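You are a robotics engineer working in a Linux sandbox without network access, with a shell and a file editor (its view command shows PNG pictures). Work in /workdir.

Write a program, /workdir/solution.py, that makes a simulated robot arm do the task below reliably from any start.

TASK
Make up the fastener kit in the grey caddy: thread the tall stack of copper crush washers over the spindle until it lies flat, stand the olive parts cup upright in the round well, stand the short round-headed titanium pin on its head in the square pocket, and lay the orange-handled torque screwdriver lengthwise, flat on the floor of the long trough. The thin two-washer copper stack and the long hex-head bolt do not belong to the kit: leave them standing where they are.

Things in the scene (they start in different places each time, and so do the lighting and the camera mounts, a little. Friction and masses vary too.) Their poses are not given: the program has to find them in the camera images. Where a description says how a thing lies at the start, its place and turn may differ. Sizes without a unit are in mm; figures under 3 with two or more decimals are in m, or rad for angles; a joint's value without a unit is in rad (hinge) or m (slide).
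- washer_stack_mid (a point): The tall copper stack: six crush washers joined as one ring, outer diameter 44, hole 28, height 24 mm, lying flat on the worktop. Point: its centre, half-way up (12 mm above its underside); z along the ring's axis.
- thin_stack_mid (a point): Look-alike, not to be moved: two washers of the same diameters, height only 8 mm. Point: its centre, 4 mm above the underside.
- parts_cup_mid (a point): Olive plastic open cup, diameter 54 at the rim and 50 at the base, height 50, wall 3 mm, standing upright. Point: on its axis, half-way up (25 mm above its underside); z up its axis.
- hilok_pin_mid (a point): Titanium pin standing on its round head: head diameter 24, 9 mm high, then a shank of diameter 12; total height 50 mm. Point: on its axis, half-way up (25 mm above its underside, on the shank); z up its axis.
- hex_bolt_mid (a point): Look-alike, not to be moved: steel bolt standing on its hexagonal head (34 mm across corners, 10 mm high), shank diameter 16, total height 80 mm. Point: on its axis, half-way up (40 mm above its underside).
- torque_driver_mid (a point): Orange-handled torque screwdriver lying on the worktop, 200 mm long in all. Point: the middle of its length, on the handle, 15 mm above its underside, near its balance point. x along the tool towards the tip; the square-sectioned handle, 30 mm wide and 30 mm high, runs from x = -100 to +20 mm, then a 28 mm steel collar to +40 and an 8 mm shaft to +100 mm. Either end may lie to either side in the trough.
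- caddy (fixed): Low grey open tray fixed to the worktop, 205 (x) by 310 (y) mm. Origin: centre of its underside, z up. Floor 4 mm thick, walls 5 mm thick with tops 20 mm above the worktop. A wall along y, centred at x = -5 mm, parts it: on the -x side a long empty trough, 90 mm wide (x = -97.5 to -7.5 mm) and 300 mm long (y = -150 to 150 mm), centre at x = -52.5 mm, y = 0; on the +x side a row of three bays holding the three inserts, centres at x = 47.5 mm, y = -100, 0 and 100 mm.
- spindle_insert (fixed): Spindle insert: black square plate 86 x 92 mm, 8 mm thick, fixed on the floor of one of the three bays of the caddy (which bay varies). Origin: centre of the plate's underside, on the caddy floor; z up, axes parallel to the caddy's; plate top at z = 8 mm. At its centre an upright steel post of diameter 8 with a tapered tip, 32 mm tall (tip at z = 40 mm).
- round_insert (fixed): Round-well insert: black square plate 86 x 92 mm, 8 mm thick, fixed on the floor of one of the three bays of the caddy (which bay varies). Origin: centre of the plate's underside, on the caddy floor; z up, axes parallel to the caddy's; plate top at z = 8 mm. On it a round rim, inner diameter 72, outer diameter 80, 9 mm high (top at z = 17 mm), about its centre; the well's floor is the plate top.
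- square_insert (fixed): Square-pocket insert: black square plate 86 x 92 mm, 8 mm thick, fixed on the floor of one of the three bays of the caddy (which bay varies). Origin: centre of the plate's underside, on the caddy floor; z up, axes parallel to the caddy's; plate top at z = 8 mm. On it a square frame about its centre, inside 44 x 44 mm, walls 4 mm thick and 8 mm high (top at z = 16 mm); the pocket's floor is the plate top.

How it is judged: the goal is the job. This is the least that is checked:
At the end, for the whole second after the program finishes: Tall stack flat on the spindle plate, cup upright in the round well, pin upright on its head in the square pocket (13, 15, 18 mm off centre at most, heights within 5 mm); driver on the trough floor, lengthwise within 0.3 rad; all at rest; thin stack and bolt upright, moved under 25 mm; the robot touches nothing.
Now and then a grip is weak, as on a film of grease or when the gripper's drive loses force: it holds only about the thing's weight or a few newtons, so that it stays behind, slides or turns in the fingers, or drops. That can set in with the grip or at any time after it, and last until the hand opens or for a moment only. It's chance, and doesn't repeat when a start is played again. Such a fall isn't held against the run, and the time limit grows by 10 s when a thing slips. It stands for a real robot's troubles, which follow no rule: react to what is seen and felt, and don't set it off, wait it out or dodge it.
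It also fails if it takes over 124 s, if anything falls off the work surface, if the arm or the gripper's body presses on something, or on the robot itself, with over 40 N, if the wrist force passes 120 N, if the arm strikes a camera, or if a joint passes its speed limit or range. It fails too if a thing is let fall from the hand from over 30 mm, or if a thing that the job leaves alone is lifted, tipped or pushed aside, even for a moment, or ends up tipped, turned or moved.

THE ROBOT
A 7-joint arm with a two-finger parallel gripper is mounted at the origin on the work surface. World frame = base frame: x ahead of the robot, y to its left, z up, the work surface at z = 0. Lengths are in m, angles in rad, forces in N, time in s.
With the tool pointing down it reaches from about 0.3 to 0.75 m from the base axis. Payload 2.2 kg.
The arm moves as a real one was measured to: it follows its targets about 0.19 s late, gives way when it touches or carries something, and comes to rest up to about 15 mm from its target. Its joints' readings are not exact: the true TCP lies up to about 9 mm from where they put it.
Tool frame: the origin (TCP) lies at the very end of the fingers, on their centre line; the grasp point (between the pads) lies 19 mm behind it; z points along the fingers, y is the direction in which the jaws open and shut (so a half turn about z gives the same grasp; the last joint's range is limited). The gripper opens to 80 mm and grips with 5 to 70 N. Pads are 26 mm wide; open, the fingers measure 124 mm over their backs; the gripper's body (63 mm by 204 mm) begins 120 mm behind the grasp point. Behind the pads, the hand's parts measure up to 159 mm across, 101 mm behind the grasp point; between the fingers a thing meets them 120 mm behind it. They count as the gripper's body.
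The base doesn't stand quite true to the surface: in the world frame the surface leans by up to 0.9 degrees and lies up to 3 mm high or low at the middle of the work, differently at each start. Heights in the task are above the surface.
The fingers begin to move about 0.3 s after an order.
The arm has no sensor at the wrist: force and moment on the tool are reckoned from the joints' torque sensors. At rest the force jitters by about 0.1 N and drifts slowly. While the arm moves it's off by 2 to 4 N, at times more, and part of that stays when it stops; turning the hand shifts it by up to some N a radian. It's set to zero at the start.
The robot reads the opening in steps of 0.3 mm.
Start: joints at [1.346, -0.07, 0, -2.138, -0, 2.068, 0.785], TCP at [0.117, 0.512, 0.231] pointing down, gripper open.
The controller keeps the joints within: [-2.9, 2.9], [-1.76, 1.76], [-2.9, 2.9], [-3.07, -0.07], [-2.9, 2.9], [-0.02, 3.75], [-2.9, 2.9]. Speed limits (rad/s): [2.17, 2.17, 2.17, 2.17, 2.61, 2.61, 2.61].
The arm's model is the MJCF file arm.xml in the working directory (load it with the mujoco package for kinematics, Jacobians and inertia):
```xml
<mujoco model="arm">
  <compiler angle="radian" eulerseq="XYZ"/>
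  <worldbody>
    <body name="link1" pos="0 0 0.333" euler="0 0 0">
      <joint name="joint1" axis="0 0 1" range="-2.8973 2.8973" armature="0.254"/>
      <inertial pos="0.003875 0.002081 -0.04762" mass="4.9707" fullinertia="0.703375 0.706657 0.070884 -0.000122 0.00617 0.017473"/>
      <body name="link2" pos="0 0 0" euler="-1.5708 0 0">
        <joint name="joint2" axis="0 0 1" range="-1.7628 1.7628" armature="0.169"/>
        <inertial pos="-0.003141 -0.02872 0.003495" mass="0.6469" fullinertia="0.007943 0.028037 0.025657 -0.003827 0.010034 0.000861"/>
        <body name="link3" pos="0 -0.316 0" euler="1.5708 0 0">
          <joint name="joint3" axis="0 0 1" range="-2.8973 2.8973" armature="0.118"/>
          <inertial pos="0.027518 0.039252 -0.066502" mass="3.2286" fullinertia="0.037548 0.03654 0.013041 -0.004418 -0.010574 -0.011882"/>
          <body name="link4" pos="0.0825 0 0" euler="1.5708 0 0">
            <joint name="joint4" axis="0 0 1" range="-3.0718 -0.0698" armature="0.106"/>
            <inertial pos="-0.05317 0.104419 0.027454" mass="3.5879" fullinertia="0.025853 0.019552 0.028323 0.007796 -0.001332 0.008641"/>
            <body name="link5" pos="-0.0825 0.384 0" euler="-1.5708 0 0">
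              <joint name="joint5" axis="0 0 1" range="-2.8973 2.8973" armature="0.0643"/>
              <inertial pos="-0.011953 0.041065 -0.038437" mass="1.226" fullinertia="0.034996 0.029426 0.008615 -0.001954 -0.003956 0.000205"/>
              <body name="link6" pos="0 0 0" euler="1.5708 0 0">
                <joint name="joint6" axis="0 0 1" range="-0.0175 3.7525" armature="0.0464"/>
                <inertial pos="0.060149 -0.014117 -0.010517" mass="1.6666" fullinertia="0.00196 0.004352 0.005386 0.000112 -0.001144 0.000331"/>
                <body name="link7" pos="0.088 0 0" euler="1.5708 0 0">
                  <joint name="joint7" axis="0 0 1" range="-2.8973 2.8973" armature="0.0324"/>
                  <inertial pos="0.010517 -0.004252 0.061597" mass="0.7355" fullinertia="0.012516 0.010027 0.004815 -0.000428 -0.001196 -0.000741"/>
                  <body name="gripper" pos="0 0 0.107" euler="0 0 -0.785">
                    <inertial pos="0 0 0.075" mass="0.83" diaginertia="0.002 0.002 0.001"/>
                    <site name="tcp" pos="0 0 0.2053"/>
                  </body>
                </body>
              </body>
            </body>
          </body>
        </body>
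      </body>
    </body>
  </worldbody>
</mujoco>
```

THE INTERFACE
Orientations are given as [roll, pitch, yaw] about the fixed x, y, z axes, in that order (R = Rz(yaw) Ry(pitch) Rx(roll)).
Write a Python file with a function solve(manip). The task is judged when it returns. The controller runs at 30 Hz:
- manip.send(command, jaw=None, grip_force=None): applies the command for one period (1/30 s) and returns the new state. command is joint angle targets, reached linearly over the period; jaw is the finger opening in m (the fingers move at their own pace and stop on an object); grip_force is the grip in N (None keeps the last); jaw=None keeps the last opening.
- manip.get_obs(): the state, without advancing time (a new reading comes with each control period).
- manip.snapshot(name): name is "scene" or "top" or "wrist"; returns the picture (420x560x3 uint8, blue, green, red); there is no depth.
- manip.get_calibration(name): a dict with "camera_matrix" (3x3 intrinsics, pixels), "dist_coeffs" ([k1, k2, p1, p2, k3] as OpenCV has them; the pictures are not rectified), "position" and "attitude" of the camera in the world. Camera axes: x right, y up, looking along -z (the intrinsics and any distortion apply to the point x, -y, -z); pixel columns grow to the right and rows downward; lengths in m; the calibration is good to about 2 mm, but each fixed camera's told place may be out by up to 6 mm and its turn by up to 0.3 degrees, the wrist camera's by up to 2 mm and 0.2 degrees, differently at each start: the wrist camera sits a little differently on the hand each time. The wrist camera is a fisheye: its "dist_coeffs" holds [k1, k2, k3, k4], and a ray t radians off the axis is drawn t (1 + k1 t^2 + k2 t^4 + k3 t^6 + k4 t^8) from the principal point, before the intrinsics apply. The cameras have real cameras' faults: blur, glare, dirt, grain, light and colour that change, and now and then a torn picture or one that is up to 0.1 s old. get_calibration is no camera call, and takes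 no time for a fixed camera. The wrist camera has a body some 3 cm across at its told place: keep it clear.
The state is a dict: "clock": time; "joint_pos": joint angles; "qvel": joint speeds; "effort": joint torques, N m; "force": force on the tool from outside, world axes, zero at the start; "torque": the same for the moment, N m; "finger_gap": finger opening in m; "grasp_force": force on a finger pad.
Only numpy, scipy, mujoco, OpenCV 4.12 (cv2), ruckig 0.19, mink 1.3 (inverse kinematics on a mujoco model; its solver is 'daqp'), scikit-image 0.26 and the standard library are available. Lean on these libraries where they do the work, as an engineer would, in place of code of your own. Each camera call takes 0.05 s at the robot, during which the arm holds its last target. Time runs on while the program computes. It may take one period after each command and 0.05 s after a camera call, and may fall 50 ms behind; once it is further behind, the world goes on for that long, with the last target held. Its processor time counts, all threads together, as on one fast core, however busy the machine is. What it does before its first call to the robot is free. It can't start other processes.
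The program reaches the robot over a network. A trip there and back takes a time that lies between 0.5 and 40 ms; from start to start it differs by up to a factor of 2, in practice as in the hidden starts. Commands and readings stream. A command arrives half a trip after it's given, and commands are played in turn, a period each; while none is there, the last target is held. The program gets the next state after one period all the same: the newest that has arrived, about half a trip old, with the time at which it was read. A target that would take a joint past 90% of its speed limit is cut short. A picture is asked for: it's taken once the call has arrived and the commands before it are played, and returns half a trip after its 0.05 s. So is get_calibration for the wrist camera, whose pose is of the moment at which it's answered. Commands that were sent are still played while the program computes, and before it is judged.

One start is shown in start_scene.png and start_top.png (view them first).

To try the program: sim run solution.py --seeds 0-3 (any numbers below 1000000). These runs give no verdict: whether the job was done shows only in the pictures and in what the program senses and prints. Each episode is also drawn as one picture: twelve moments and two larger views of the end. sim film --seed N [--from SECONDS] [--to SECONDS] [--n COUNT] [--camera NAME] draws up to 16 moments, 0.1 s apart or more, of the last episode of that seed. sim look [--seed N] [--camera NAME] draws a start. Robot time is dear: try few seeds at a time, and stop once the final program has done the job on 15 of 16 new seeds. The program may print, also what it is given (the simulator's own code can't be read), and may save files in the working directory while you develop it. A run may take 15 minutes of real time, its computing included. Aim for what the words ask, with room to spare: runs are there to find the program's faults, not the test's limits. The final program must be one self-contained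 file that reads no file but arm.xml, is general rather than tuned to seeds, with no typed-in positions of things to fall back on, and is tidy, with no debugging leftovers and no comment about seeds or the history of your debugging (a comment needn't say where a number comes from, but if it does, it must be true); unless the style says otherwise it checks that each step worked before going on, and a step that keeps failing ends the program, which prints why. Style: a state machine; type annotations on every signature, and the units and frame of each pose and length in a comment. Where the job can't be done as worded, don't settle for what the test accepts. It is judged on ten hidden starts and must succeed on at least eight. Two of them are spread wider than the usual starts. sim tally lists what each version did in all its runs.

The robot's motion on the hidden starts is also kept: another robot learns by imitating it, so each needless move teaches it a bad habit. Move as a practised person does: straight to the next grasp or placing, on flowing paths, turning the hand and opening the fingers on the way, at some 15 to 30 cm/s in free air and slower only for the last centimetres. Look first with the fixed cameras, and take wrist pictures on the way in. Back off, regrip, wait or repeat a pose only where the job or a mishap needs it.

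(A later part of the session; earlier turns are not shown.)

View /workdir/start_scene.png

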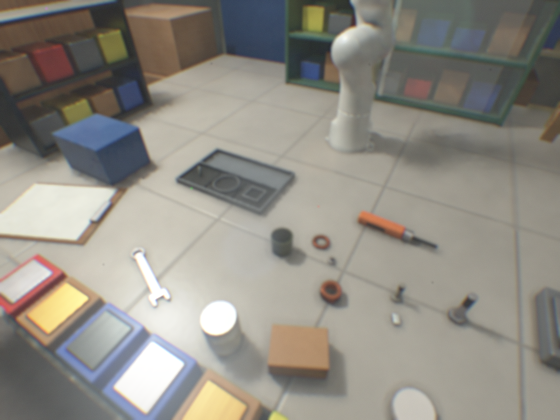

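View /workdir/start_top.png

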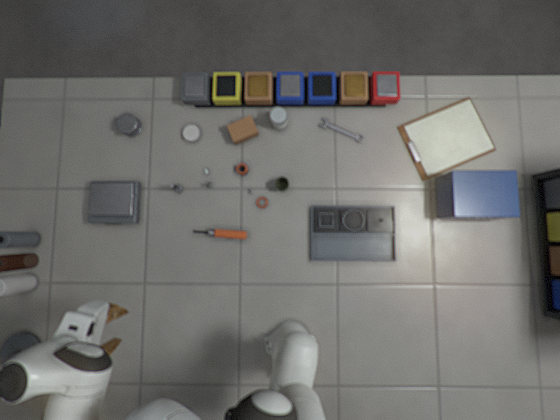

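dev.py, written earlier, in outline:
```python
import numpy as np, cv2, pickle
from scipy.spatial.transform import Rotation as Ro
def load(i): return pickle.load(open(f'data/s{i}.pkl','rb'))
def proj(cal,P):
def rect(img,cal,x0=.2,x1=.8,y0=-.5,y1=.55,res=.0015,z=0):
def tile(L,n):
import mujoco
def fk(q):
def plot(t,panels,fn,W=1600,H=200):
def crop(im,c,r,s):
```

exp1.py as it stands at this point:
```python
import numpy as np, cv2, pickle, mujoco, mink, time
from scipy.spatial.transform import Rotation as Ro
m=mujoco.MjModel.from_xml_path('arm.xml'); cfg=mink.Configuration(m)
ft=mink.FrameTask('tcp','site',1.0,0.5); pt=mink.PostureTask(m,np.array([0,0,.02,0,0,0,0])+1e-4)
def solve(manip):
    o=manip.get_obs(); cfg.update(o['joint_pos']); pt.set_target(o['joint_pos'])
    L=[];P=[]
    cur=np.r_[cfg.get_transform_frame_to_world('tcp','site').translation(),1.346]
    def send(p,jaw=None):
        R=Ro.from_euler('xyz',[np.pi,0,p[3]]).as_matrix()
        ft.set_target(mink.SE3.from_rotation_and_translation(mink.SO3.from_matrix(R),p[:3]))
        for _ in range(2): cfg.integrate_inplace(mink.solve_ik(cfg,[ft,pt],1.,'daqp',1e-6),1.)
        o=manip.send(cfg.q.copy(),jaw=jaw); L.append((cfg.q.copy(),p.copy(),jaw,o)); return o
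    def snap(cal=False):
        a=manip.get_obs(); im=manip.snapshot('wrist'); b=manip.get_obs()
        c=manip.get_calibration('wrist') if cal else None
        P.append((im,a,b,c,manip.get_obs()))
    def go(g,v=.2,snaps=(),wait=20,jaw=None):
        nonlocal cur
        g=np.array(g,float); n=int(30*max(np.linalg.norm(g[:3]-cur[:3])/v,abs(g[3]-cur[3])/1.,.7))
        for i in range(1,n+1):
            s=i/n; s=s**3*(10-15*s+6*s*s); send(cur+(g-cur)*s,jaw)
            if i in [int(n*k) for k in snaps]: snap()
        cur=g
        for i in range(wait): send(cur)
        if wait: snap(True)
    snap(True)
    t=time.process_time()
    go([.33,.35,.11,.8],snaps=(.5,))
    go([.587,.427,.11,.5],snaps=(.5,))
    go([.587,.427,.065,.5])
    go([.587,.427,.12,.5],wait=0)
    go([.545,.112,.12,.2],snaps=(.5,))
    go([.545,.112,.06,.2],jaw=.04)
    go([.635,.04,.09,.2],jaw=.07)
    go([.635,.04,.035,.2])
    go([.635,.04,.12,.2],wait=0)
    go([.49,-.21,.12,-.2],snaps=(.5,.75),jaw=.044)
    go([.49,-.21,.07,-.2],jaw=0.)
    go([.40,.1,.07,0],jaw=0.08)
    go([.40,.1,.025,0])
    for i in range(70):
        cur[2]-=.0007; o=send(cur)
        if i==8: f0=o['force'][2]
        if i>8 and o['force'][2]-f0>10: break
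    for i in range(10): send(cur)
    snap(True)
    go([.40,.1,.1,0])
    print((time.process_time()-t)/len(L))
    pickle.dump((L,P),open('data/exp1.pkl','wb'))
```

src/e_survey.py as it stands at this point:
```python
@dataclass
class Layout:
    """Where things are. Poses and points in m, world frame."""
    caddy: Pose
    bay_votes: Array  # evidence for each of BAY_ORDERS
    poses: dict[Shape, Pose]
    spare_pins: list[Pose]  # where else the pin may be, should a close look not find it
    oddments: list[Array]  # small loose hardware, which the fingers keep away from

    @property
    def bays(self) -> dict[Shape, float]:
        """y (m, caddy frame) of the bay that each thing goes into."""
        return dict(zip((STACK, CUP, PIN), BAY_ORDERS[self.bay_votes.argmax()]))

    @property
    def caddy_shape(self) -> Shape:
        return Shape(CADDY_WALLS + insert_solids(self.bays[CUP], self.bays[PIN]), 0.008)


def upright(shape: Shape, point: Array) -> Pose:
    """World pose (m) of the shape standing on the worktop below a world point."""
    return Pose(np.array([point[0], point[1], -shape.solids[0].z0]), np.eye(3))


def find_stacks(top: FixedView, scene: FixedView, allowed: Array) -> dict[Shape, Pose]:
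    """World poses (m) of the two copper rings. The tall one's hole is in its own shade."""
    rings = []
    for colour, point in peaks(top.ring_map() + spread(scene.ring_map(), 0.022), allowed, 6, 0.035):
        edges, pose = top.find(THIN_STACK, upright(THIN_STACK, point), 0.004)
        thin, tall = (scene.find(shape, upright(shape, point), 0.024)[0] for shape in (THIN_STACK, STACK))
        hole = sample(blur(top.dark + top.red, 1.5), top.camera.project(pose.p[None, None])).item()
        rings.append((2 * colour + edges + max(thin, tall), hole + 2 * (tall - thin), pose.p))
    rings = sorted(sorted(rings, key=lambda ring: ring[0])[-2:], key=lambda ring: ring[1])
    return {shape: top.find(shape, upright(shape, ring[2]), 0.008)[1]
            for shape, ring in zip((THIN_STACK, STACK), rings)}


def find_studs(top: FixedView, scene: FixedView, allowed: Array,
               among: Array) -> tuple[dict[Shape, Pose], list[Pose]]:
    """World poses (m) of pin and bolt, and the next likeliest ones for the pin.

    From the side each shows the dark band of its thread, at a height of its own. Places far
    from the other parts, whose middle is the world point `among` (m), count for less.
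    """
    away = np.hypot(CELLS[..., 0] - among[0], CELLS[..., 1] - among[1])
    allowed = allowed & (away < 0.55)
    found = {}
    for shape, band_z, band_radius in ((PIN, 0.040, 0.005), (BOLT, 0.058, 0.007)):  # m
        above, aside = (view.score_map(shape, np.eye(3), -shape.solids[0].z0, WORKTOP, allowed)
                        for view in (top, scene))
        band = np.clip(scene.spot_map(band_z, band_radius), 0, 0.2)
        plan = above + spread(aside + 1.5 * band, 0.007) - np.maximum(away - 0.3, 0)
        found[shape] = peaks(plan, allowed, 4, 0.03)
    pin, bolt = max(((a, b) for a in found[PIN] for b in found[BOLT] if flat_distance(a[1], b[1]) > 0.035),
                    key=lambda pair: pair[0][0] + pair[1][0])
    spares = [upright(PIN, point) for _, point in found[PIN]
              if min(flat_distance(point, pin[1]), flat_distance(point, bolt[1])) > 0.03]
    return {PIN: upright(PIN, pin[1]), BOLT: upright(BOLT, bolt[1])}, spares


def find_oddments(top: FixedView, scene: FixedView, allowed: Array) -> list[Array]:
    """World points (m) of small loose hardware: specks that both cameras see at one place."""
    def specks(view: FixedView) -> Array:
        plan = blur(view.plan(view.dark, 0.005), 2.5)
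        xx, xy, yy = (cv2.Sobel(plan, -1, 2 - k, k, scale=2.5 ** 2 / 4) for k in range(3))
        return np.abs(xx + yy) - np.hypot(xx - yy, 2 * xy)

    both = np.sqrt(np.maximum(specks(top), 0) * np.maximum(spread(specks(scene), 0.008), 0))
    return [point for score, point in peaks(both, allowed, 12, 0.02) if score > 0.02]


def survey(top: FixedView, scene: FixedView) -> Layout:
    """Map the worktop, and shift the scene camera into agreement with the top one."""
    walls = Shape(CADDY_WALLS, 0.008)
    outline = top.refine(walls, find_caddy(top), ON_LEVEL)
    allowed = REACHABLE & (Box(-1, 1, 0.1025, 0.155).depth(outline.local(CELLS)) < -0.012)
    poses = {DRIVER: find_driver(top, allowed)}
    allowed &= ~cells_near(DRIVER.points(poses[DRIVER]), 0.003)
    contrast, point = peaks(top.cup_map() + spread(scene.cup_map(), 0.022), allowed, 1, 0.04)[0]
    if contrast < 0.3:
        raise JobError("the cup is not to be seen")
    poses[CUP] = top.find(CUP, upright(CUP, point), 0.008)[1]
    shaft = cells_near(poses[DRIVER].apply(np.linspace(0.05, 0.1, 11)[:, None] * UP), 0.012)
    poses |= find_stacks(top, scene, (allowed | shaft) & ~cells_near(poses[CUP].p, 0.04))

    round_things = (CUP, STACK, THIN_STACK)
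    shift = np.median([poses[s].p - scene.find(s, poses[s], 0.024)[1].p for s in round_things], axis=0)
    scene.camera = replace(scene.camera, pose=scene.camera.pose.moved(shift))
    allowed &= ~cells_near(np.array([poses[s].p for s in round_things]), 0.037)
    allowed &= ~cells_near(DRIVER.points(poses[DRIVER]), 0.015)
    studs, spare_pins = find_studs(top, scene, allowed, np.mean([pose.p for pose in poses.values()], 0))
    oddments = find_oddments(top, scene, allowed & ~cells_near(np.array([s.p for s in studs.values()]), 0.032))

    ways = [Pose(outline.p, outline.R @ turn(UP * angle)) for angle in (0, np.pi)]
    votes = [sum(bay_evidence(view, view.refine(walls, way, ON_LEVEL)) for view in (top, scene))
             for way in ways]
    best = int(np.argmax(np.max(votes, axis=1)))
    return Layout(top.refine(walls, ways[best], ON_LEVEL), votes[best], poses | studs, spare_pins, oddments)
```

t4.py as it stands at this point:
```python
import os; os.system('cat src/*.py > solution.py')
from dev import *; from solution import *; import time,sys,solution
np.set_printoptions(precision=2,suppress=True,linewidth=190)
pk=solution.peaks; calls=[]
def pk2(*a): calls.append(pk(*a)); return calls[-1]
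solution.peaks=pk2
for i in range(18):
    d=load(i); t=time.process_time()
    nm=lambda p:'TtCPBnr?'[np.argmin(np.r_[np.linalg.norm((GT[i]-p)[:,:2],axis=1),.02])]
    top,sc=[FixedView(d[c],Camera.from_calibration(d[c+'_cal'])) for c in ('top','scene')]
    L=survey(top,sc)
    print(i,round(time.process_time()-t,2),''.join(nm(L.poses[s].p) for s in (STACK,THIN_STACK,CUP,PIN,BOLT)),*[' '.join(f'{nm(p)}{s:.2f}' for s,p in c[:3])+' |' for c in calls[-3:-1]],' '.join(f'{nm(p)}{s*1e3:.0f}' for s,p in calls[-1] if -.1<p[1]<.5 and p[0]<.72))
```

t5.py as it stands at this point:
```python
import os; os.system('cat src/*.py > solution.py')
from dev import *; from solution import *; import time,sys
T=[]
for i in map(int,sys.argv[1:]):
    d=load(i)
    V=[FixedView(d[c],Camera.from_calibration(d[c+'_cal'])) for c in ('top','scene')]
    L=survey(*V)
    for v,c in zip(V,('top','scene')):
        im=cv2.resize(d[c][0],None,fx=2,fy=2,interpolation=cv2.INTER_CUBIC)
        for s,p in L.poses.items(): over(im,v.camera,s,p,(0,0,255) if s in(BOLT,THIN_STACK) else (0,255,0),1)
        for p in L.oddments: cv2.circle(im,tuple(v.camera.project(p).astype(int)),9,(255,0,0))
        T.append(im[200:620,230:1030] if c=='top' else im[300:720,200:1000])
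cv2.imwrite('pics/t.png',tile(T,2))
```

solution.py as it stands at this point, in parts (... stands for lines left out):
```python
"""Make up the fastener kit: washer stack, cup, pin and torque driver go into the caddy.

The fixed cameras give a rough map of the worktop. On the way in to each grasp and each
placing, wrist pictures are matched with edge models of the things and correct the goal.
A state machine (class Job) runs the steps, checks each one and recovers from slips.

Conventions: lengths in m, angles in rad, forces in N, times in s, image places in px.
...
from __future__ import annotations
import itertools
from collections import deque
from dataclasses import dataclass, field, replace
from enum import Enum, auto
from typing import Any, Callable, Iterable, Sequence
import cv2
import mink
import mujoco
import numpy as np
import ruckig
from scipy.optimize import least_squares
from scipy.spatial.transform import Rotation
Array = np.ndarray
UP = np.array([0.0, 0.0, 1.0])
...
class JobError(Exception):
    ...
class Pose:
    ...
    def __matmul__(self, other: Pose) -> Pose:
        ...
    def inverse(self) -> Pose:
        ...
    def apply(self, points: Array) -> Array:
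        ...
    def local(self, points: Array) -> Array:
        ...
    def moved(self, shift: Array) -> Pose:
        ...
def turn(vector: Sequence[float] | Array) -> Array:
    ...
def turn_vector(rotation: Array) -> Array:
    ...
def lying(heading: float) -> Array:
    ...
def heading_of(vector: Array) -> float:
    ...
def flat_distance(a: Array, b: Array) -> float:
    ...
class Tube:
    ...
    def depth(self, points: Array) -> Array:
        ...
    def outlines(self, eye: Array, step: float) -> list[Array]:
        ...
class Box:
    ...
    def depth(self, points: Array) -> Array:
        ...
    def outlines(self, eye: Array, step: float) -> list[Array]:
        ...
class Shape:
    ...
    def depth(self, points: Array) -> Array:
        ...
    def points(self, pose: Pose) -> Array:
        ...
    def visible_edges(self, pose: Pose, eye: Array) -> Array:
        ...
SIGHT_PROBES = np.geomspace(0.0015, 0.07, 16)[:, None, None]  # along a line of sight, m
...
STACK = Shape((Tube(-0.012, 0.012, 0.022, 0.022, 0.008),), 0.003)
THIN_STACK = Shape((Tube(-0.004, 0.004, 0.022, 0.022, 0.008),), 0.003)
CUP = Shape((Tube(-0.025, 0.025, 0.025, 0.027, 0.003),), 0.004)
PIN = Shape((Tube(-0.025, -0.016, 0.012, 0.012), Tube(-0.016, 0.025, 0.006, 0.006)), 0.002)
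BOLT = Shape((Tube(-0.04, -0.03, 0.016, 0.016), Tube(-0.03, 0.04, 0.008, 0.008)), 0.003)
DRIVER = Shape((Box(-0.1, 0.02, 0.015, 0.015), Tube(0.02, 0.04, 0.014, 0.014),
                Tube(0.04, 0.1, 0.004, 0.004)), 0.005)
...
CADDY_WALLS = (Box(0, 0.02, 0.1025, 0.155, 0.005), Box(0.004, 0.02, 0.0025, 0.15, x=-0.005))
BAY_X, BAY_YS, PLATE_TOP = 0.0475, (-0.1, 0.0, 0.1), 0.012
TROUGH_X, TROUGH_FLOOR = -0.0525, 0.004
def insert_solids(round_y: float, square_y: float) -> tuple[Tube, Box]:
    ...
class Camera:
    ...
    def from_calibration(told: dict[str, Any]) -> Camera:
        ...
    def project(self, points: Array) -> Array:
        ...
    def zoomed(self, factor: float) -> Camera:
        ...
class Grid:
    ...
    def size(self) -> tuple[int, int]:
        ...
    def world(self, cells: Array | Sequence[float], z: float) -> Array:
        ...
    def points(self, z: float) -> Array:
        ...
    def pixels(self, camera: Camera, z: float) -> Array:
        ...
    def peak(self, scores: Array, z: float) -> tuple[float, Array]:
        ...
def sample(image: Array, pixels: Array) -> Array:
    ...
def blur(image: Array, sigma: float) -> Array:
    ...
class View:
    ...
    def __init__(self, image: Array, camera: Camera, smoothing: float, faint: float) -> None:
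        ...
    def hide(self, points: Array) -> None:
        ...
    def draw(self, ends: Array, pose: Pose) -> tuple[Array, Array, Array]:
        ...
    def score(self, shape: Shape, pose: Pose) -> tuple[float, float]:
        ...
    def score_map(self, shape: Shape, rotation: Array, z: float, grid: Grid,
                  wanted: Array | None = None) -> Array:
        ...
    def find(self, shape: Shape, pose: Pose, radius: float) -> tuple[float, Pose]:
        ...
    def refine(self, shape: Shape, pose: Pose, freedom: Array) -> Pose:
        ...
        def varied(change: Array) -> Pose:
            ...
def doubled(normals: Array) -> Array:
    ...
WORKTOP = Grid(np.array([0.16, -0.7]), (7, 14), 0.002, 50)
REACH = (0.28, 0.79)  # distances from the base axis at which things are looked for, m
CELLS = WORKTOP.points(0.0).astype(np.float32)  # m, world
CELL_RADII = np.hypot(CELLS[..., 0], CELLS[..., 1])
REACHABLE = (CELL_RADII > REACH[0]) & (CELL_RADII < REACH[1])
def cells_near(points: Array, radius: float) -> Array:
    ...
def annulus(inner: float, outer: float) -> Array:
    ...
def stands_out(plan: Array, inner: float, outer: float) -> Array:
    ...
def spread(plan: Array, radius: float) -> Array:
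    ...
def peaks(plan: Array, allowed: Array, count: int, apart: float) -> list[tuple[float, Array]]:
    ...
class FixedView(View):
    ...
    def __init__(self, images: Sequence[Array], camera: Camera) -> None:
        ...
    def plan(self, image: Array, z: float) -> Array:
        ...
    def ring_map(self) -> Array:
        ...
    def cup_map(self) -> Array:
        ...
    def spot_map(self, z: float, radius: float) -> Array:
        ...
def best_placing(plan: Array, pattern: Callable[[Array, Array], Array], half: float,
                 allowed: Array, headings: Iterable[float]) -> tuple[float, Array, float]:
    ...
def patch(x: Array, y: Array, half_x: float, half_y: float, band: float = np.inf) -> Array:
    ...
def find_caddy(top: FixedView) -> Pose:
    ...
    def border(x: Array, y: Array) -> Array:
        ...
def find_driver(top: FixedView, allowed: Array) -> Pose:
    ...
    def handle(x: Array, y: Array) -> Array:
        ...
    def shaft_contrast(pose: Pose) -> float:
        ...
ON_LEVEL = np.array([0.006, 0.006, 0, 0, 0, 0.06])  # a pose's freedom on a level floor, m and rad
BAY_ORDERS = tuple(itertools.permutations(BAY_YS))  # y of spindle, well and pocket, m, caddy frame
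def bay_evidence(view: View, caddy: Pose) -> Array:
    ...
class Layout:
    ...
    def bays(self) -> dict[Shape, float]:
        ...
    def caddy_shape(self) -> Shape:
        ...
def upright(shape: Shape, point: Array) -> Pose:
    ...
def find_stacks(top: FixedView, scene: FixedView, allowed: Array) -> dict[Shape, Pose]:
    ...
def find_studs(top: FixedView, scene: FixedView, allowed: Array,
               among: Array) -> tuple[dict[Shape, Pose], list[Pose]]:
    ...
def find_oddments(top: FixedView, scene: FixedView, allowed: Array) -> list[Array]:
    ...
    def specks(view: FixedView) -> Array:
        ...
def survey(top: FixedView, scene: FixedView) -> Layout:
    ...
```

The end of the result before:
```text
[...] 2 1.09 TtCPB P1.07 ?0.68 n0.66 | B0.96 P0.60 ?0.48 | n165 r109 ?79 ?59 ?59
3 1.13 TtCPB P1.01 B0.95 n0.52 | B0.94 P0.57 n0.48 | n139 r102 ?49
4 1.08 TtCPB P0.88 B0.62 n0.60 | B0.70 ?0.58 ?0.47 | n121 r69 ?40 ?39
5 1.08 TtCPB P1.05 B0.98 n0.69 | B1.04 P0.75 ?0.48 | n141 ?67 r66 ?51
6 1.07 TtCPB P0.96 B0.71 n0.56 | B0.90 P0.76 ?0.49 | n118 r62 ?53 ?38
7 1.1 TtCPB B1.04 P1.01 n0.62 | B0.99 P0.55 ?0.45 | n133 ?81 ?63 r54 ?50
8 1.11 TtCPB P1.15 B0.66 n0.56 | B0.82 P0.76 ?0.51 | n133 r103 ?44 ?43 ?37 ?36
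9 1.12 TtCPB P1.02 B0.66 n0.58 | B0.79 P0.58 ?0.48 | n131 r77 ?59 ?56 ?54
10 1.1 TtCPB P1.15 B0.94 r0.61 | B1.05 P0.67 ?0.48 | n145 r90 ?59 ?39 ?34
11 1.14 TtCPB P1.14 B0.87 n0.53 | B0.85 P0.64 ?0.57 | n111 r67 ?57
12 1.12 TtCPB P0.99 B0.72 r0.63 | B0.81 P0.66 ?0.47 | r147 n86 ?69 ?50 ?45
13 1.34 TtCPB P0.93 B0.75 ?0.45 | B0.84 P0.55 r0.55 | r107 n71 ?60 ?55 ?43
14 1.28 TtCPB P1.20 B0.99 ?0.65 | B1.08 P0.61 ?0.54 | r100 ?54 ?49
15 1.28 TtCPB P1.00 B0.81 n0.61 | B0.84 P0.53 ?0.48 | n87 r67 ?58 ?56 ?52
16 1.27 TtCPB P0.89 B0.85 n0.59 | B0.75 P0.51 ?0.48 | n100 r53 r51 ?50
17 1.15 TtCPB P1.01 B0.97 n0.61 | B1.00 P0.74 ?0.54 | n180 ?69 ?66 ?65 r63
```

```bash
cd /workdir; sed -i 's/if score > 0.02\]/if score > 0.05]/' src/e_survey.py; cat > id.py <<'E'
from dev import *
np.set_printoptions(precision=2,suppress=True,linewidth=150)
L,P=pickle.load(open('data/exp1.pkl','rb'))
t=np.array([l[3]['clock'] for l in L]);qc=np.array([l[0] for l in L]);q=np.array([l[3]['joint_pos'] for l in L]);v=np.array([l[3]['qvel'] for l in L]);tau=np.array([l[3]['effort'] for l in L])
import dev; m,d=dev._m,dev._d
Js=[];G=[];Ms=[]
for i in range(len(t)):
    d.qpos[:]=q[i];d.qvel[:]=v[i];mujoco.mj_forward(m,d);J=np.zeros((6,7));mujoco.mj_jacSite(m,d,J[:3],J[3:],0);Js.append(J);G.append(d.qfrc_bias.copy())
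    M=np.zeros((7,7))
    for k in range(7): mujoco.mj_mulM(m,d,M[k],np.eye(7)[k])
    Ms.append(M)
u=tau-np.array(G); Js=np.array(Js); a=np.gradient(v,t,axis=0); Ma=np.einsum('nij,nj->ni',Ms,a)
k=t<21
for i in np.flatnonzero(np.diff(t)>.05): k[i:i+5]=False
for dl in (-.03,-.015,0,.015,.03,.05,.08):
    e=np.stack([np.interp(t-dl,t,qc[:,j]) for j in range(7)],1)-q
    JJ=lambda s,x:np.einsum('nij,nik,nk->nj',Js[:,s],Js[:,s],x)[...,None]
    dg=lambda x:x[:,:,None]*np.eye(7)
    A=np.concatenate([dg(e),-dg(v),JJ(slice(0,3),e),JJ(slice(3,6),e),-JJ(slice(0,3),v),-JJ(slice(3,6),v),dg(e*0+1)],2)[k].reshape(-1,25)
    s=np.linalg.lstsq(A,u[k].ravel(),rcond=None)[0];print(dl,np.std(A@s-u[k].ravel()).round(3),s[:7],s[7:14],s[14:18])
for j in range(7):
    kk=k&(abs(v[:,j])>.01)
    A=np.c_[np.sign(v[kk,j]),v[kk,j],np.ones(kk.sum())];y=(u-Ma)[kk,j]
    if len(y)>3: s=np.linalg.lstsq(A,y,rcond=None)[0];print(j,s,np.std(A@s-y),np.std(y))
E
python id.py
```

```text
-0.03 0.527 [  28.97   30.69   75.84    2.59 3870.31   20.98    9.2 ] [ 8.01  4.74  7.    1.78 -3.45  2.23  1.16] [122.43   8.5    5.26   0.85]
-0.015 0.519 [  33.55   33.46   74.77    3.32 3424.62   23.09    9.84] [ 8.54  5.26  4.87  2.02 -3.18  2.6   1.18] [135.81   8.3    6.52   0.71]
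0 0.511 [  39.36   36.63   73.46    4.36 2853.16   25.4    10.58] [ 9.19  5.84  2.15  2.33 -2.96  2.98  1.2 ] [151.93   7.98   8.02   0.55]
0.015 0.505 [  45.68   40.25   72.05    5.55 2220.39   27.82   11.35] [ 9.76  6.44 -0.22  2.67 -2.64  3.3   1.2 ] [169.85   7.56   9.31   0.37]
0.03 0.5 [  53.52   44.4    70.29    7.18 1461.41   30.3    12.19] [10.39  7.11 -3.21  3.1  -2.37  3.57  1.18] [191.66   7.05  10.81   0.18]
0.05 0.502 [ 64.75  50.76  67.61   9.66 402.65  33.3   13.2 ] [10.98  8.03 -6.93  3.67 -1.88  3.7   1.09] [224.87   6.38  12.36  -0.07]
0.08 0.529 [   82.25    62.15    62.74    13.56 -1199.61    36.12    14.1 ] [ 11.07   9.42 -13.31   4.4   -0.78   3.26   0.8 ] [284.87   5.76  13.44  -0.38]
0 [1.21 1.1  0.53] 0.4870917648824644 1.4277731352179315
1 [ 1.78 -0.57 -1.18] 0.8463350989654966 1.8640877941182865
2 [ 1.24 23.15  0.39] 0.3781265476208282 1.5134979355152083
3 [1.1  0.02 1.07] 0.5122315296879894 1.171671780842582
5 [ 0.68 -0.22  0.22] 0.09451315593127413 0.5755625015397818
6 [ 0.3   0.13 -0.15] 0.09426895996382882 0.3287478963487078
```

```bash
cd /workdir; cat > src/f_arm.py <<'E'
# --------------------------------------------------------------------------- the arm
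# A "stance" is where the hand is: the TCP's x, y, z (m, world), its yaw about the vertical,
# and its pitch about the jaw axis (rad; zero points straight down).

PERIOD = 1 / 30  # s
JOINT_SPEEDS = 0.75 * np.array([2.17] * 4 + [2.61] * 3)  # rad/s
ACROSS = [0, 1, 3, 4]  # the entries of a stance other than its height
FAST, APPROACH, NEAR, CREEP = 0.28, 0.15, 0.07, 0.025  # m/s
FULLY_OPEN = 0.08  # m
PICTURE_AGE = 0.06  # of a picture, against the reading that comes with it, s


def hand_pose(stance: Array) -> Pose:
    """The tool frame in the world (m) at a stance."""
    return Pose(np.array(stance[:3]), turn(UP * stance[3]) @ turn([0, stance[4], 0]) * (1, -1, -1))


class Glide:
    """A jerk-limited motion of some coordinates, whose target may change at any time."""

    def __init__(self, start: Array, speeds: Sequence[float], accelerations: Sequence[float]) -> None:
        self.planner = ruckig.Ruckig(len(start))
        self.path = ruckig.Trajectory(len(start))
        self.state = ruckig.InputParameter(len(start))
        self.state.synchronization = ruckig.Synchronization.Phase
        self.state.max_velocity = list(speeds)
        self.state.max_acceleration = list(accelerations)
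        self.state.max_jerk = [7 * a for a in accelerations]
        self.remaining = 0.0  # s
        self.halt(start)

    def halt(self, position: Array) -> None:
        self.state.current_position = self.state.target_position = list(position)
        self.state.current_velocity = self.state.current_acceleration = [0.0] * len(position)

    def advance(self, target: Array, duration: float) -> list[float]:
        """The position after a further duration (s) on the way to the target."""
        state = self.state
        state.target_position = list(target)
        try:
            self.planner.calculate(state, self.path)
        except ruckig.RuckigError:  # rounding can leave no way to synchronise the axes
            state.synchronization = ruckig.Synchronization.No
            self.planner.calculate(state, self.path)
            state.synchronization = ruckig.Synchronization.Phase
        self.remaining = max(self.path.duration - duration, 0.0)
        if self.remaining:
            state.current_position, state.current_velocity, state.current_acceleration = \
                self.path.at_time(duration)
        else:
            self.halt(target)
        return state.current_position


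class Kinematics:
    def __init__(self) -> None:
        self.model = mujoco.MjModel.from_xml_path("arm.xml")
        self.configuration = mink.Configuration(self.model)
        self.hand = mink.FrameTask("tcp", "site", position_cost=1.0, orientation_cost=0.3)
        self.elbow_up = mink.PostureTask(self.model, np.array([0, 0, 0.01, 0, 0, 0, 0]))
        self.elbow_up.set_target(np.zeros(7))
        self.limits = [mink.ConfigurationLimit(self.model, min_distance_from_limits=0.08)]

    def forward(self, joints: Array) -> Pose:
        """The tool frame in the world (m)."""
        self.configuration.update(joints)
        site = self.configuration.data.site("tcp")
        return Pose(site.xpos.copy(), site.xmat.reshape(3, 3).copy())

    def inverse(self, pose: Pose, joints: Array) -> Array:
        """Joint angles near the given ones that bring the tool to a nearby world pose (m)."""
        self.configuration.update(joints)
        self.hand.set_target(mink.SE3.from_rotation_and_translation(mink.SO3.from_matrix(pose.R), pose.p))
        for _ in range(2):
            step = mink.solve_ik(self.configuration, [self.hand, self.elbow_up], 1.0, "daqp",
                                 damping=2e-4, limits=self.limits)
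            self.configuration.integrate_inplace(step, 1.0)
        return self.configuration.q

    def can_follow(self, stances: Sequence[Array], joints: Array) -> bool:
        """Whether the arm, at the first stance with these joints, can pass through the rest."""
        for start, end in itertools.pairwise(stances):
            for stance in np.linspace(start, end, 13)[1:]:
                joints = self.inverse(hand_pose(stance), joints)
            error = self.forward(joints).inverse() @ hand_pose(end)
            if np.linalg.norm(error.p) > 0.002 or np.linalg.norm(turn_vector(error.R)) > 0.02:
                return False
            if joints[3] > -0.65:  # the elbow is all but straight
                return False
        return True


class Arm:
    """Moves the hand smoothly towards `goal`, a stance, one control period at a time.

    Height has a glide of its own, so lifting, crossing and lowering blend into one arch.
    The arm sags and sticks, so its distance from the lagging path is fed back.
    """

    def __init__(self, manip: Any, kinematics: Kinematics) -> None:
        self.manip, self.kinematics = manip, kinematics
        self.reading = manip.get_obs()
        self.readings = deque([self.reading], maxlen=30)
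        self.command = np.array(self.reading["joint_pos"])
        self.hand = kinematics.forward(self.command)  # measured tool frame in the world, m
        self.stance = np.array([*self.hand.p, heading_of(self.hand.R[:, 0]), 0.0])  # on the path
        self.goal = self.stance.copy()
        self.expected, self.expected_speed = self.stance.copy(), np.zeros(5)  # the path, lagging
        self.across = Glide(self.stance[ACROSS], (FAST, FAST, 1.25, 0.7), (0.7, 0.7, 3.5, 2.0))
        self.height = Glide(self.stance[2:3], (FAST,), (0.7,))
        self.trim = np.zeros(6)  # integrated error along (m) and about (rad) the world axes
        self.jaw, self.grip_force = FULLY_OPEN, 30.0  # m, N
        self.wrist = Camera.from_calibration(manip.get_calibration("wrist"))
        self.mount = self.hand.inverse() @ self.wrist.pose  # camera in the tool frame, m
        self.owed = 0.0  # path time lost to a picture, s

    @property
    def clock(self) -> float:
        return self.reading["clock"]

    @property
    def gap(self) -> float:
        """Finger opening, m."""
        return self.reading["finger_gap"]

    def step(self, climb: float = FAST, touching: bool = False) -> None:
        """Run one period, changing height at up to `climb` (m/s); no feedback while touching."""
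        duration, self.owed = PERIOD + self.owed, 0.0
        way = np.abs(self.goal[:2] - self.stance[:2]) + 1e-6
        self.across.state.max_velocity = [FAST * way.max() / np.hypot(*way)] * 2 \
            + self.across.state.max_velocity[2:]
        self.height.state.max_velocity = [climb]
        self.stance[ACROSS] = self.across.advance(self.goal[ACROSS], duration)
        self.stance[2:3] = self.height.advance(self.goal[2:3], duration)

        due, target = hand_pose(self.expected), hand_pose(self.stance)
        error = np.concatenate([due.p - self.hand.p, turn_vector(due.R @ self.hand.R.T)])
        limit = np.repeat([0.008, 0.025], 3)  # m, rad
        if not touching:
            self.trim = np.clip(self.trim + 3.5 * PERIOD * np.clip(error, -limit, limit),
                                -2.5 * limit, 2.5 * limit)
        joints = self.kinematics.inverse(
            Pose(target.p + self.trim[:3], turn(self.trim[3:]) @ target.R), self.command)
        change = joints - self.command
        self.command = self.command + change / max(1.0, np.abs(change / JOINT_SPEEDS).max() / PERIOD)
        self.take(self.manip.send(self.command, jaw=self.jaw, grip_force=self.grip_force))

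    def take(self, reading: dict[str, Any]) -> None:
        """Take in a new reading, and let the expected stance lag after the path as the arm does."""
        for _ in range(round((reading["clock"] - self.clock) * 120)):
            self.expected_speed += (self.stance - self.expected - 0.2 * self.expected_speed) / 0.016 / 120
            self.expected += self.expected_speed / 120
        self.reading = reading
        self.readings.append(reading)
        self.hand = self.kinematics.forward(reading["joint_pos"])

    def stop_sinking(self) -> None:
        """Hold the height at which the hand is now."""
        self.goal[2] = self.stance[2] = self.expected[2] = self.hand.p[2]
        self.expected_speed[2] = 0.0
        self.height.halt(self.goal[2:3])

    def push(self) -> float:
        """Upward force (N) that has come on the tool in the last moments."""
        forces = [reading["force"][2] for reading in self.readings]
        return float(forces[-1] - np.median(forces[-16:]))

    def look(self, climb: float = FAST, touching: bool = False) -> View:
        """A wrist picture taken on the move, with the fingers masked out.

        The steps before and after it are longer, to make up for the time the target is held.
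        """
        self.owed = PERIOD
        self.step(climb, touching)
        image = self.manip.snapshot("wrist")
        self.take(self.manip.get_obs())
        self.owed = PERIOD
        clocks = [reading["clock"] for reading in self.readings]
        angles = np.array([reading["joint_pos"] for reading in self.readings])
        hand = self.kinematics.forward(
            np.array([np.interp(self.clock - PICTURE_AGE, clocks, joint) for joint in angles.T]))
        view = View(cv2.medianBlur(image, 3), replace(self.wrist, pose=hand @ self.mount), 0.6, 0.012)
        for side in (-1, 1):
            view.hide(hand.apply(np.array([(x, side * (self.gap / 2 + y), z) for x in (-0.012, 0.012)
                                           for y, z in FINGER_PROFILE])))
        return view


# Outline of a finger: distance out from its pad and z in the tool frame, m.
FINGER_PROFILE = ((0, 0), (0.002, 0), (0.036, -0.058), (0.04, -0.125), (0, -0.125))


def hand_clearance(stance: Array, gap: float, points: Array) -> float:
    """Least distance (m) from world points to the hand, at a stance and a finger opening (m)."""
    x, y, z = hand_pose(stance).local(points).T
    finger_back = gap / 2 + np.clip(0.012 - 0.25 * z, 0.018, 0.04)

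    def outside(*beyond: Array) -> Array:
        return np.linalg.norm(np.maximum(beyond, 0), axis=0) + np.minimum(np.max(beyond, axis=0), 0)

    return float(min(outside(np.abs(x) - 0.013, np.abs(y) - finger_back, z).min(),
                     outside(np.abs(x) - 0.032, np.abs(y) - 0.102, z + 0.12).min(),
                     outside(np.abs(x - 0.06) - 0.04, np.abs(y) - 0.045, z + 0.165).min()))


E
cat > src/g_plan.py <<'E'
# --------------------------------------------------------------------------- planning

@dataclass(frozen=True)
class Part:
    """A thing that belongs in the kit. Lengths in m."""
    name: str
    shape: Shape
    width: float  # between the pads
    tips: float  # height of the fingertips above its origin when it is gripped from above
    lying_height: float  # of its origin above the floor when it lies on its side
    fence: float  # height above its seat's floor of what it must be threaded past
    tolerance: float  # how far off its seat's centre it may end

    @property
    def stands(self) -> bool:
        """Whether it belongs upright."""
        return self.shape is not DRIVER

    def origin_height(self, rotation: Array) -> float:
        """Height (m) of its origin above the floor when it rests with this world rotation."""
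        return -self.shape.solids[0].z0 if abs(rotation[2, 2]) > 0.7 else self.lying_height


KIT = (Part("washer stack", STACK, 0.044, -0.006, 0.022, 0.032, 0.012),
       Part("cup", CUP, 0.054, -0.005, 0.026, 0.009, 0.013),
       Part("pin", PIN, 0.012, -0.007, 0.0095, 0.008, 0.016),
       Part("driver", DRIVER, 0.030, -0.008, 0.015, 0.016, 0.05))
JAW_ROOM = 0.024  # how much wider than a thing the fingers are on the way in, m
RELEASE_ROOM = 0.014  # and on the way out, m


def seat_of(part: Part, layout: Layout) -> Pose:
    """World pose (m) in which the part belongs."""
    if part.stands:
        z = PLATE_TOP + part.origin_height(np.eye(3))
        return layout.caddy @ Pose(np.array([BAY_X, layout.bays[part.shape], z]), np.eye(3))
    return layout.caddy @ Pose(np.array([TROUGH_X, 0, TROUGH_FLOOR + part.lying_height]), lying(np.pi / 2))


def obstacles(layout: Layout, but: Shape | None) -> Array:
    """World points (m) on the caddy and on all known things but one."""
    return np.vstack([layout.caddy_shape.points(layout.caddy)]
                     + [shape.points(pose) for shape, pose in layout.poses.items() if shape is not but])


def skyline(points: Array, start: Array, end: Array, radius: float) -> float:
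    """Greatest height (m) of the world points within the radius (m) of a level path."""
    way, offsets = end[:2] - start[:2], points[:, :2] - start[:2]
    along = np.clip(offsets @ way / (way @ way + 1e-9), 0, 1)
    near = np.linalg.norm(offsets - along[:, None] * way, axis=1) < radius
    return float(points[near, 2].max(initial=0.015))


def nearest_turn(angle: float, to: float, period: float) -> float:
    """The angle, give or take whole periods, that is nearest to another (all rad)."""
    return angle + period * round((to - angle) / period)


def grasp_stance(part: Part, pose: Pose, yaw: float, pitch: float) -> Array:
    """The stance that grips the part at a world pose (m), at or near a yaw and a pitch (rad)."""
    axis = pose.R[:, 2]
    if abs(axis[2]) < 0.7:
        yaw = nearest_turn(heading_of(axis), yaw, np.pi)
    if not part.stands:
        tcp = pose.p + UP * part.tips - 0.004 * axis
    elif pitch and part.shape is PIN:
        tcp = pose.p + 0.003 * axis + UP * (0.013 * abs(np.sin(pitch)) + 0.002 - part.lying_height)
    elif pitch:
        tcp = pose.p + 0.014 * hand_pose(np.array([0, 0, 0, yaw, pitch])).R[:, 2]
    else:
        tcp = pose.p + UP * part.tips
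    return np.array([*tcp, yaw, pitch])


def place_stance(part: Part, seat: Pose, held: Pose, yaw: float) -> Array:
    """The stance, at or near a yaw (rad), that seats a part held so in the tool frame (m)."""
    x, _, z = held.R[:, 2]
    if part.stands:
        pitch = np.arctan2(-x, -z)
    else:
        pitch, yaw = np.arctan(-z / x), nearest_turn(heading_of(seat.R[:, 2]), yaw, np.pi)
    offset = hand_pose(np.array([0, 0, 0, yaw, pitch])).apply(held.p)
    return np.array([*(seat.p - offset), yaw, pitch])


@dataclass(frozen=True)
class Plan:
    """How the hand is turned (rad, as in a stance) to grasp a part and to place it."""
    part: Part
    cost: float
    grasp_yaw: float
    grasp_pitch: float
    place_yaw: float


def plan_part(part: Part, layout: Layout, arm: Arm) -> Plan:
    """Choose the hand's turns: clear of the neighbours first, then with the least turning."""
    pose, seat = layout.poses[part.shape], seat_of(part, layout)
    points = obstacles(layout, part.shape)
    oddments = np.array(layout.oddments).reshape(-1, 3) + 0.012 * UP
    fallen = part.stands and abs(pose.R[2, 2]) < 0.7

    def yaws(place: Pose) -> Array:
        radial = heading_of(place.p)
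        if abs(place.R[2, 2]) > 0.7:
            return radial + np.arange(-1.8, 3.4, 0.15)
        choices = heading_of(place.R[:, 2]) + np.pi * np.arange(-2, 3)
        return choices[(choices > radial - 1.95) & (choices < radial + 3.5)]

    def crowding(stance: Array, gap: float) -> float:
        cost = 0.0
        for cloud, wanted, weight in ((points, 0.022, 6.0), (oddments, 0.025, 3.0)):  # m
            cloud = cloud[np.abs(cloud[:, :2] - stance[:2]).max(1) < (0.3 if fallen else 0.11)]
            if len(cloud):
                cost += weight * max(0.0, 1 - hand_clearance(stance, gap, cloud) / wanted) ** 2
        return cost

    options = []
    place_yaws, place_costs = yaws(seat), {}
    for yaw, lean in itertools.product(yaws(pose), (0.8, 0.55, 0.3) if fallen else (0.0,)):
        pitch = lean * np.sign(np.cos(yaw - heading_of(pose.R[:, 2])))
        grasp = grasp_stance(part, pose, yaw, pitch)
        held = hand_pose(grasp).inverse() @ pose
        if pitch not in place_costs:
            place_costs[pitch] = np.array([
                crowding(place_stance(part, seat, held, y), part.width + RELEASE_ROOM) for y in place_yaws])
        costs = (crowding(grasp, part.width + JAW_ROOM) + place_costs[pitch] - 2 * lean
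                 + 0.3 * (yaw - arm.stance[3]) ** 2 + 0.3 * (place_yaws - yaw) ** 2
                 + 0.05 * (place_yaws - heading_of(seat.p) - 0.5) ** 2)
        options += [(Plan(part, cost, yaw, pitch, y), grasp, held) for cost, y in zip(costs, place_yaws)]
    options.sort(key=lambda option: option[0].cost)
    out_of_reach = set()
    for plan, grasp, held in options:
        if not fallen:
            return plan
        if tuple(grasp) in out_of_reach or not arm.kinematics.can_follow([arm.stance, grasp], arm.command):
            out_of_reach.add(tuple(grasp))
        elif arm.kinematics.can_follow(
                [arm.stance, grasp, place_stance(part, seat, held, plan.place_yaw)], arm.command):
            return plan
    raise JobError(f"the {part.name} lies where the hand cannot right it")


E
cat > t6.py <<'E'
import os; os.system('cat src/*.py > solution.py')
from dev import *; from solution import *; import time,sys
np.set_printoptions(precision=1,suppress=True,linewidth=190)
d=load(2); Lay=survey(*[FixedView(d[c],Camera.from_calibration(d[c+'_cal'])) for c in ('top','scene')])
L,P=pickle.load(open('data/exp1.pkl','rb'))
cam=Camera.from_calibration(P[0][3]); mount=Pose(*fk(P[0][4]['joint_pos'])).inverse()@cam.pose
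T=[];out={}
names={STACK:'stack',THIN_STACK:'thin',CUP:'cup',PIN:'pin',BOLT:'bolt',DRIVER:'drv'}
for k,(im,a,b,c,e) in enumerate(P):
    w=(b['clock']-PICTURE_AGE-a['clock'])/(b['clock']-a['clock']); hand=Pose(*fk(a['joint_pos']*(1-w)+w*b['joint_pos']))
    t=time.process_time()
    v=View(cv2.medianBlur(im,3),replace(cam,pose=hand@mount),.6,.012)
    for side in (-1,1): v.hide(hand.apply(np.array([(x, side * (b['finger_gap'] / 2 + y), z) for x in (-0.012, 0.012) for y, z in FINGER_PROFILE])))
    tv=time.process_time()-t
    im=im.copy(); im[v.clear==0,0]=160
    for sh,p in list(Lay.poses.items())+[(Lay.caddy_shape,Lay.caddy)]:
        if v.score(sh,p)[1]<.5: continue
        t=time.process_time()
        s,p1=v.find(sh,p,.028); t1=time.process_time(); p2=v.refine(sh,p1,np.array([.006,.006,.006,0,0,0 if sh in (STACK,THIN_STACK,CUP,PIN,BOLT) else .04])); t2=time.process_time()
        out.setdefault(names.get(sh,'caddy'),[]).append(f'{k} {"still" if c else "move "} {s:.2f} {v.score(sh,p2)[0]:.2f} {v.score(sh,p2)[1]:.2f} {(p2.p-p.p)*1e3} {(t1-t)*1e3:.0f}+{(t2-t1)*1e3:.0f}ms'); over(im,v.camera,sh,p2,r=1)
    T.append(im)
for n in out: print(n,*out[n],sep='\n  ')
print(tv)
cv2.imwrite('pics/t.png',tile([T[k] for k in (2,5,7,10,13,14)],3))
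E
python t6.py
```

View /workdir/pics/t.png

```text
drv
  1 move  0.33 0.52 0.69 [ 0.5 -8.   3.7] 4+3ms
  2 still 0.39 0.41 0.93 [-0.8 -4.2 -0.7] 6+3ms
  3 move  0.28 0.47 0.61 [-6.5 -8.4  0.6] 6+3ms
  7 still 0.29 0.60 0.72 [-15.1  -0.  -14. ] 4+3ms
  8 still 0.34 0.56 0.96 [-10.8  -1.9  -5.5] 4+3ms
  9 still 0.34 0.54 0.81 [-5.3 -5.5 -3.4] 3+3ms
  11 move  0.36 0.51 0.94 [-6.4 -4.4 -5.9] 3+4ms
  15 still 0.50 0.52 1.00 [-10.4  -0.1  -8.2] 5+3ms
  16 still 0.41 0.51 0.84 [-8.5 -2.7 -1.2] 5+3ms
  17 still 0.29 0.48 0.63 [-10.7  -0.5  -2.8] 5+3ms
  18 still 0.47 0.56 1.00 [-11.3   2.5 -13.5] 5+3ms
bolt
  2 still 0.48 0.64 0.76 [ 8.3 -1.9  2.3] 3+2ms
  3 move  0.46 0.48 1.00 [4.8 0.  5.2] 4+2ms
  4 still 0.41 0.52 0.92 [1.6 1.6 6.4] 3+2ms
  5 still 0.42 0.49 0.90 [-2.9 -4.5  0.9] 4+2ms
  6 move  0.45 0.50 1.00 [ 4.1 -5.   9.1] 4+2ms
  7 still 0.52 0.55 1.00 [3.1 0.8 1.8] 3+2ms
  8 still 0.57 0.54 0.94 [1.2 4.1 0.8] 4+2ms
  9 still 0.36 0.53 0.70 [ 1.7  3.6 -2.8] 3+2ms
  15 still 0.34 0.57 0.77 [ 4.8 12.  -8.4] 3+2ms
  16 still 0.24 0.49 0.56 [ 4.9 15.5 -7.4] 4+2ms
  18 still 0.54 0.60 1.00 [ 3.9  6.1 -1.8] 3+2ms
cup
  3 move  0.28 0.51 0.59 [  2.4 -10.    3.2] 4+2ms
  4 still 0.52 0.64 1.00 [-4.8 -9.6  7.5] 4+2ms
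  5 still 0.47 0.64 1.00 [-5.7 -8.7  7.6] 5+2ms
  6 move  0.38 0.47 0.90 [ -5.1 -19.1   2.3] 4+2ms
thin
  4 still 0.60 0.66 1.00 [ -2.  -16.9   2.3] 3+2ms
  5 still 0.28 0.46 0.57 [-3.2 -9.4  3.8] 3+2ms
  6 move  0.66 0.68 1.00 [ -4.3 -22.3   5. ] 3+2ms
  7 still 0.57 0.61 1.00 [ -1.2 -12.6  -7.1] 3+2ms
  8 still 0.32 0.55 0.58 [-1.1 -2.  -5.5] 4+2ms
  9 still 0.48 0.48 1.00 [-2.  -2.5 -4.9] 3+2ms
  10 still 0.44 0.47 1.00 [-2.9 -0.9 -3.7] 3+2ms
  11 move  0.48 0.48 1.00 [ -1.9 -11.6   0.7] 3+2ms
stack
  7 still 0.63 0.63 1.00 [-4.2 -9.2  4. ] 3+2ms
  8 still 0.62 0.60 1.00 [-4.5 -7.4  2.8] 4+2ms
  9 still 0.65 0.64 1.00 [-5.  -7.6  2.3] 3+2ms
  10 still 0.65 0.56 1.00 [-6.6 -6.3 -0.1] 4+2ms
  11 move  0.53 0.51 1.00 [-4.2 -9.   1.7] 3+2ms
  12 move  0.58 0.63 1.00 [ -4.9 -10.    0.9] 3+2ms
  13 still 0.61 0.62 1.00 [-5.1 -8.6 -2.8] 3+2ms
pin
  7 still 0.47 0.57 1.00 [-1.6 -4.6  3.6] 3+2ms
  8 still 0.55 0.66 1.00 [-3.1 -2.7  1.4] 3+2ms
  11 move  0.38 0.40 1.00 [-0.9 -4.8  1.3] 3+2ms
  12 move  0.48 0.49 1.00 [-2.1 -5.5 -2.2] 3+2ms
  15 still 0.39 0.51 0.83 [-0.5 -2.8 -3.4] 3+2ms
  18 still 0.50 0.51 1.00 [-1.4 -3.4  0.9] 3+2ms
caddy
  12 move  0.32 0.57 0.60 [-3.7 -4.6  6.8] 11+9ms
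  13 still 0.38 0.67 0.75 [-5.7 -6.9  0.5] 12+9ms
  14 still 0.38 0.66 0.77 [-5.2 -5.1  0.4] 16+9ms
  18 still 0.00 0.24 0.40 [-28.3 -29.9  -5.3] 0+11ms
0.00758601900000011
```

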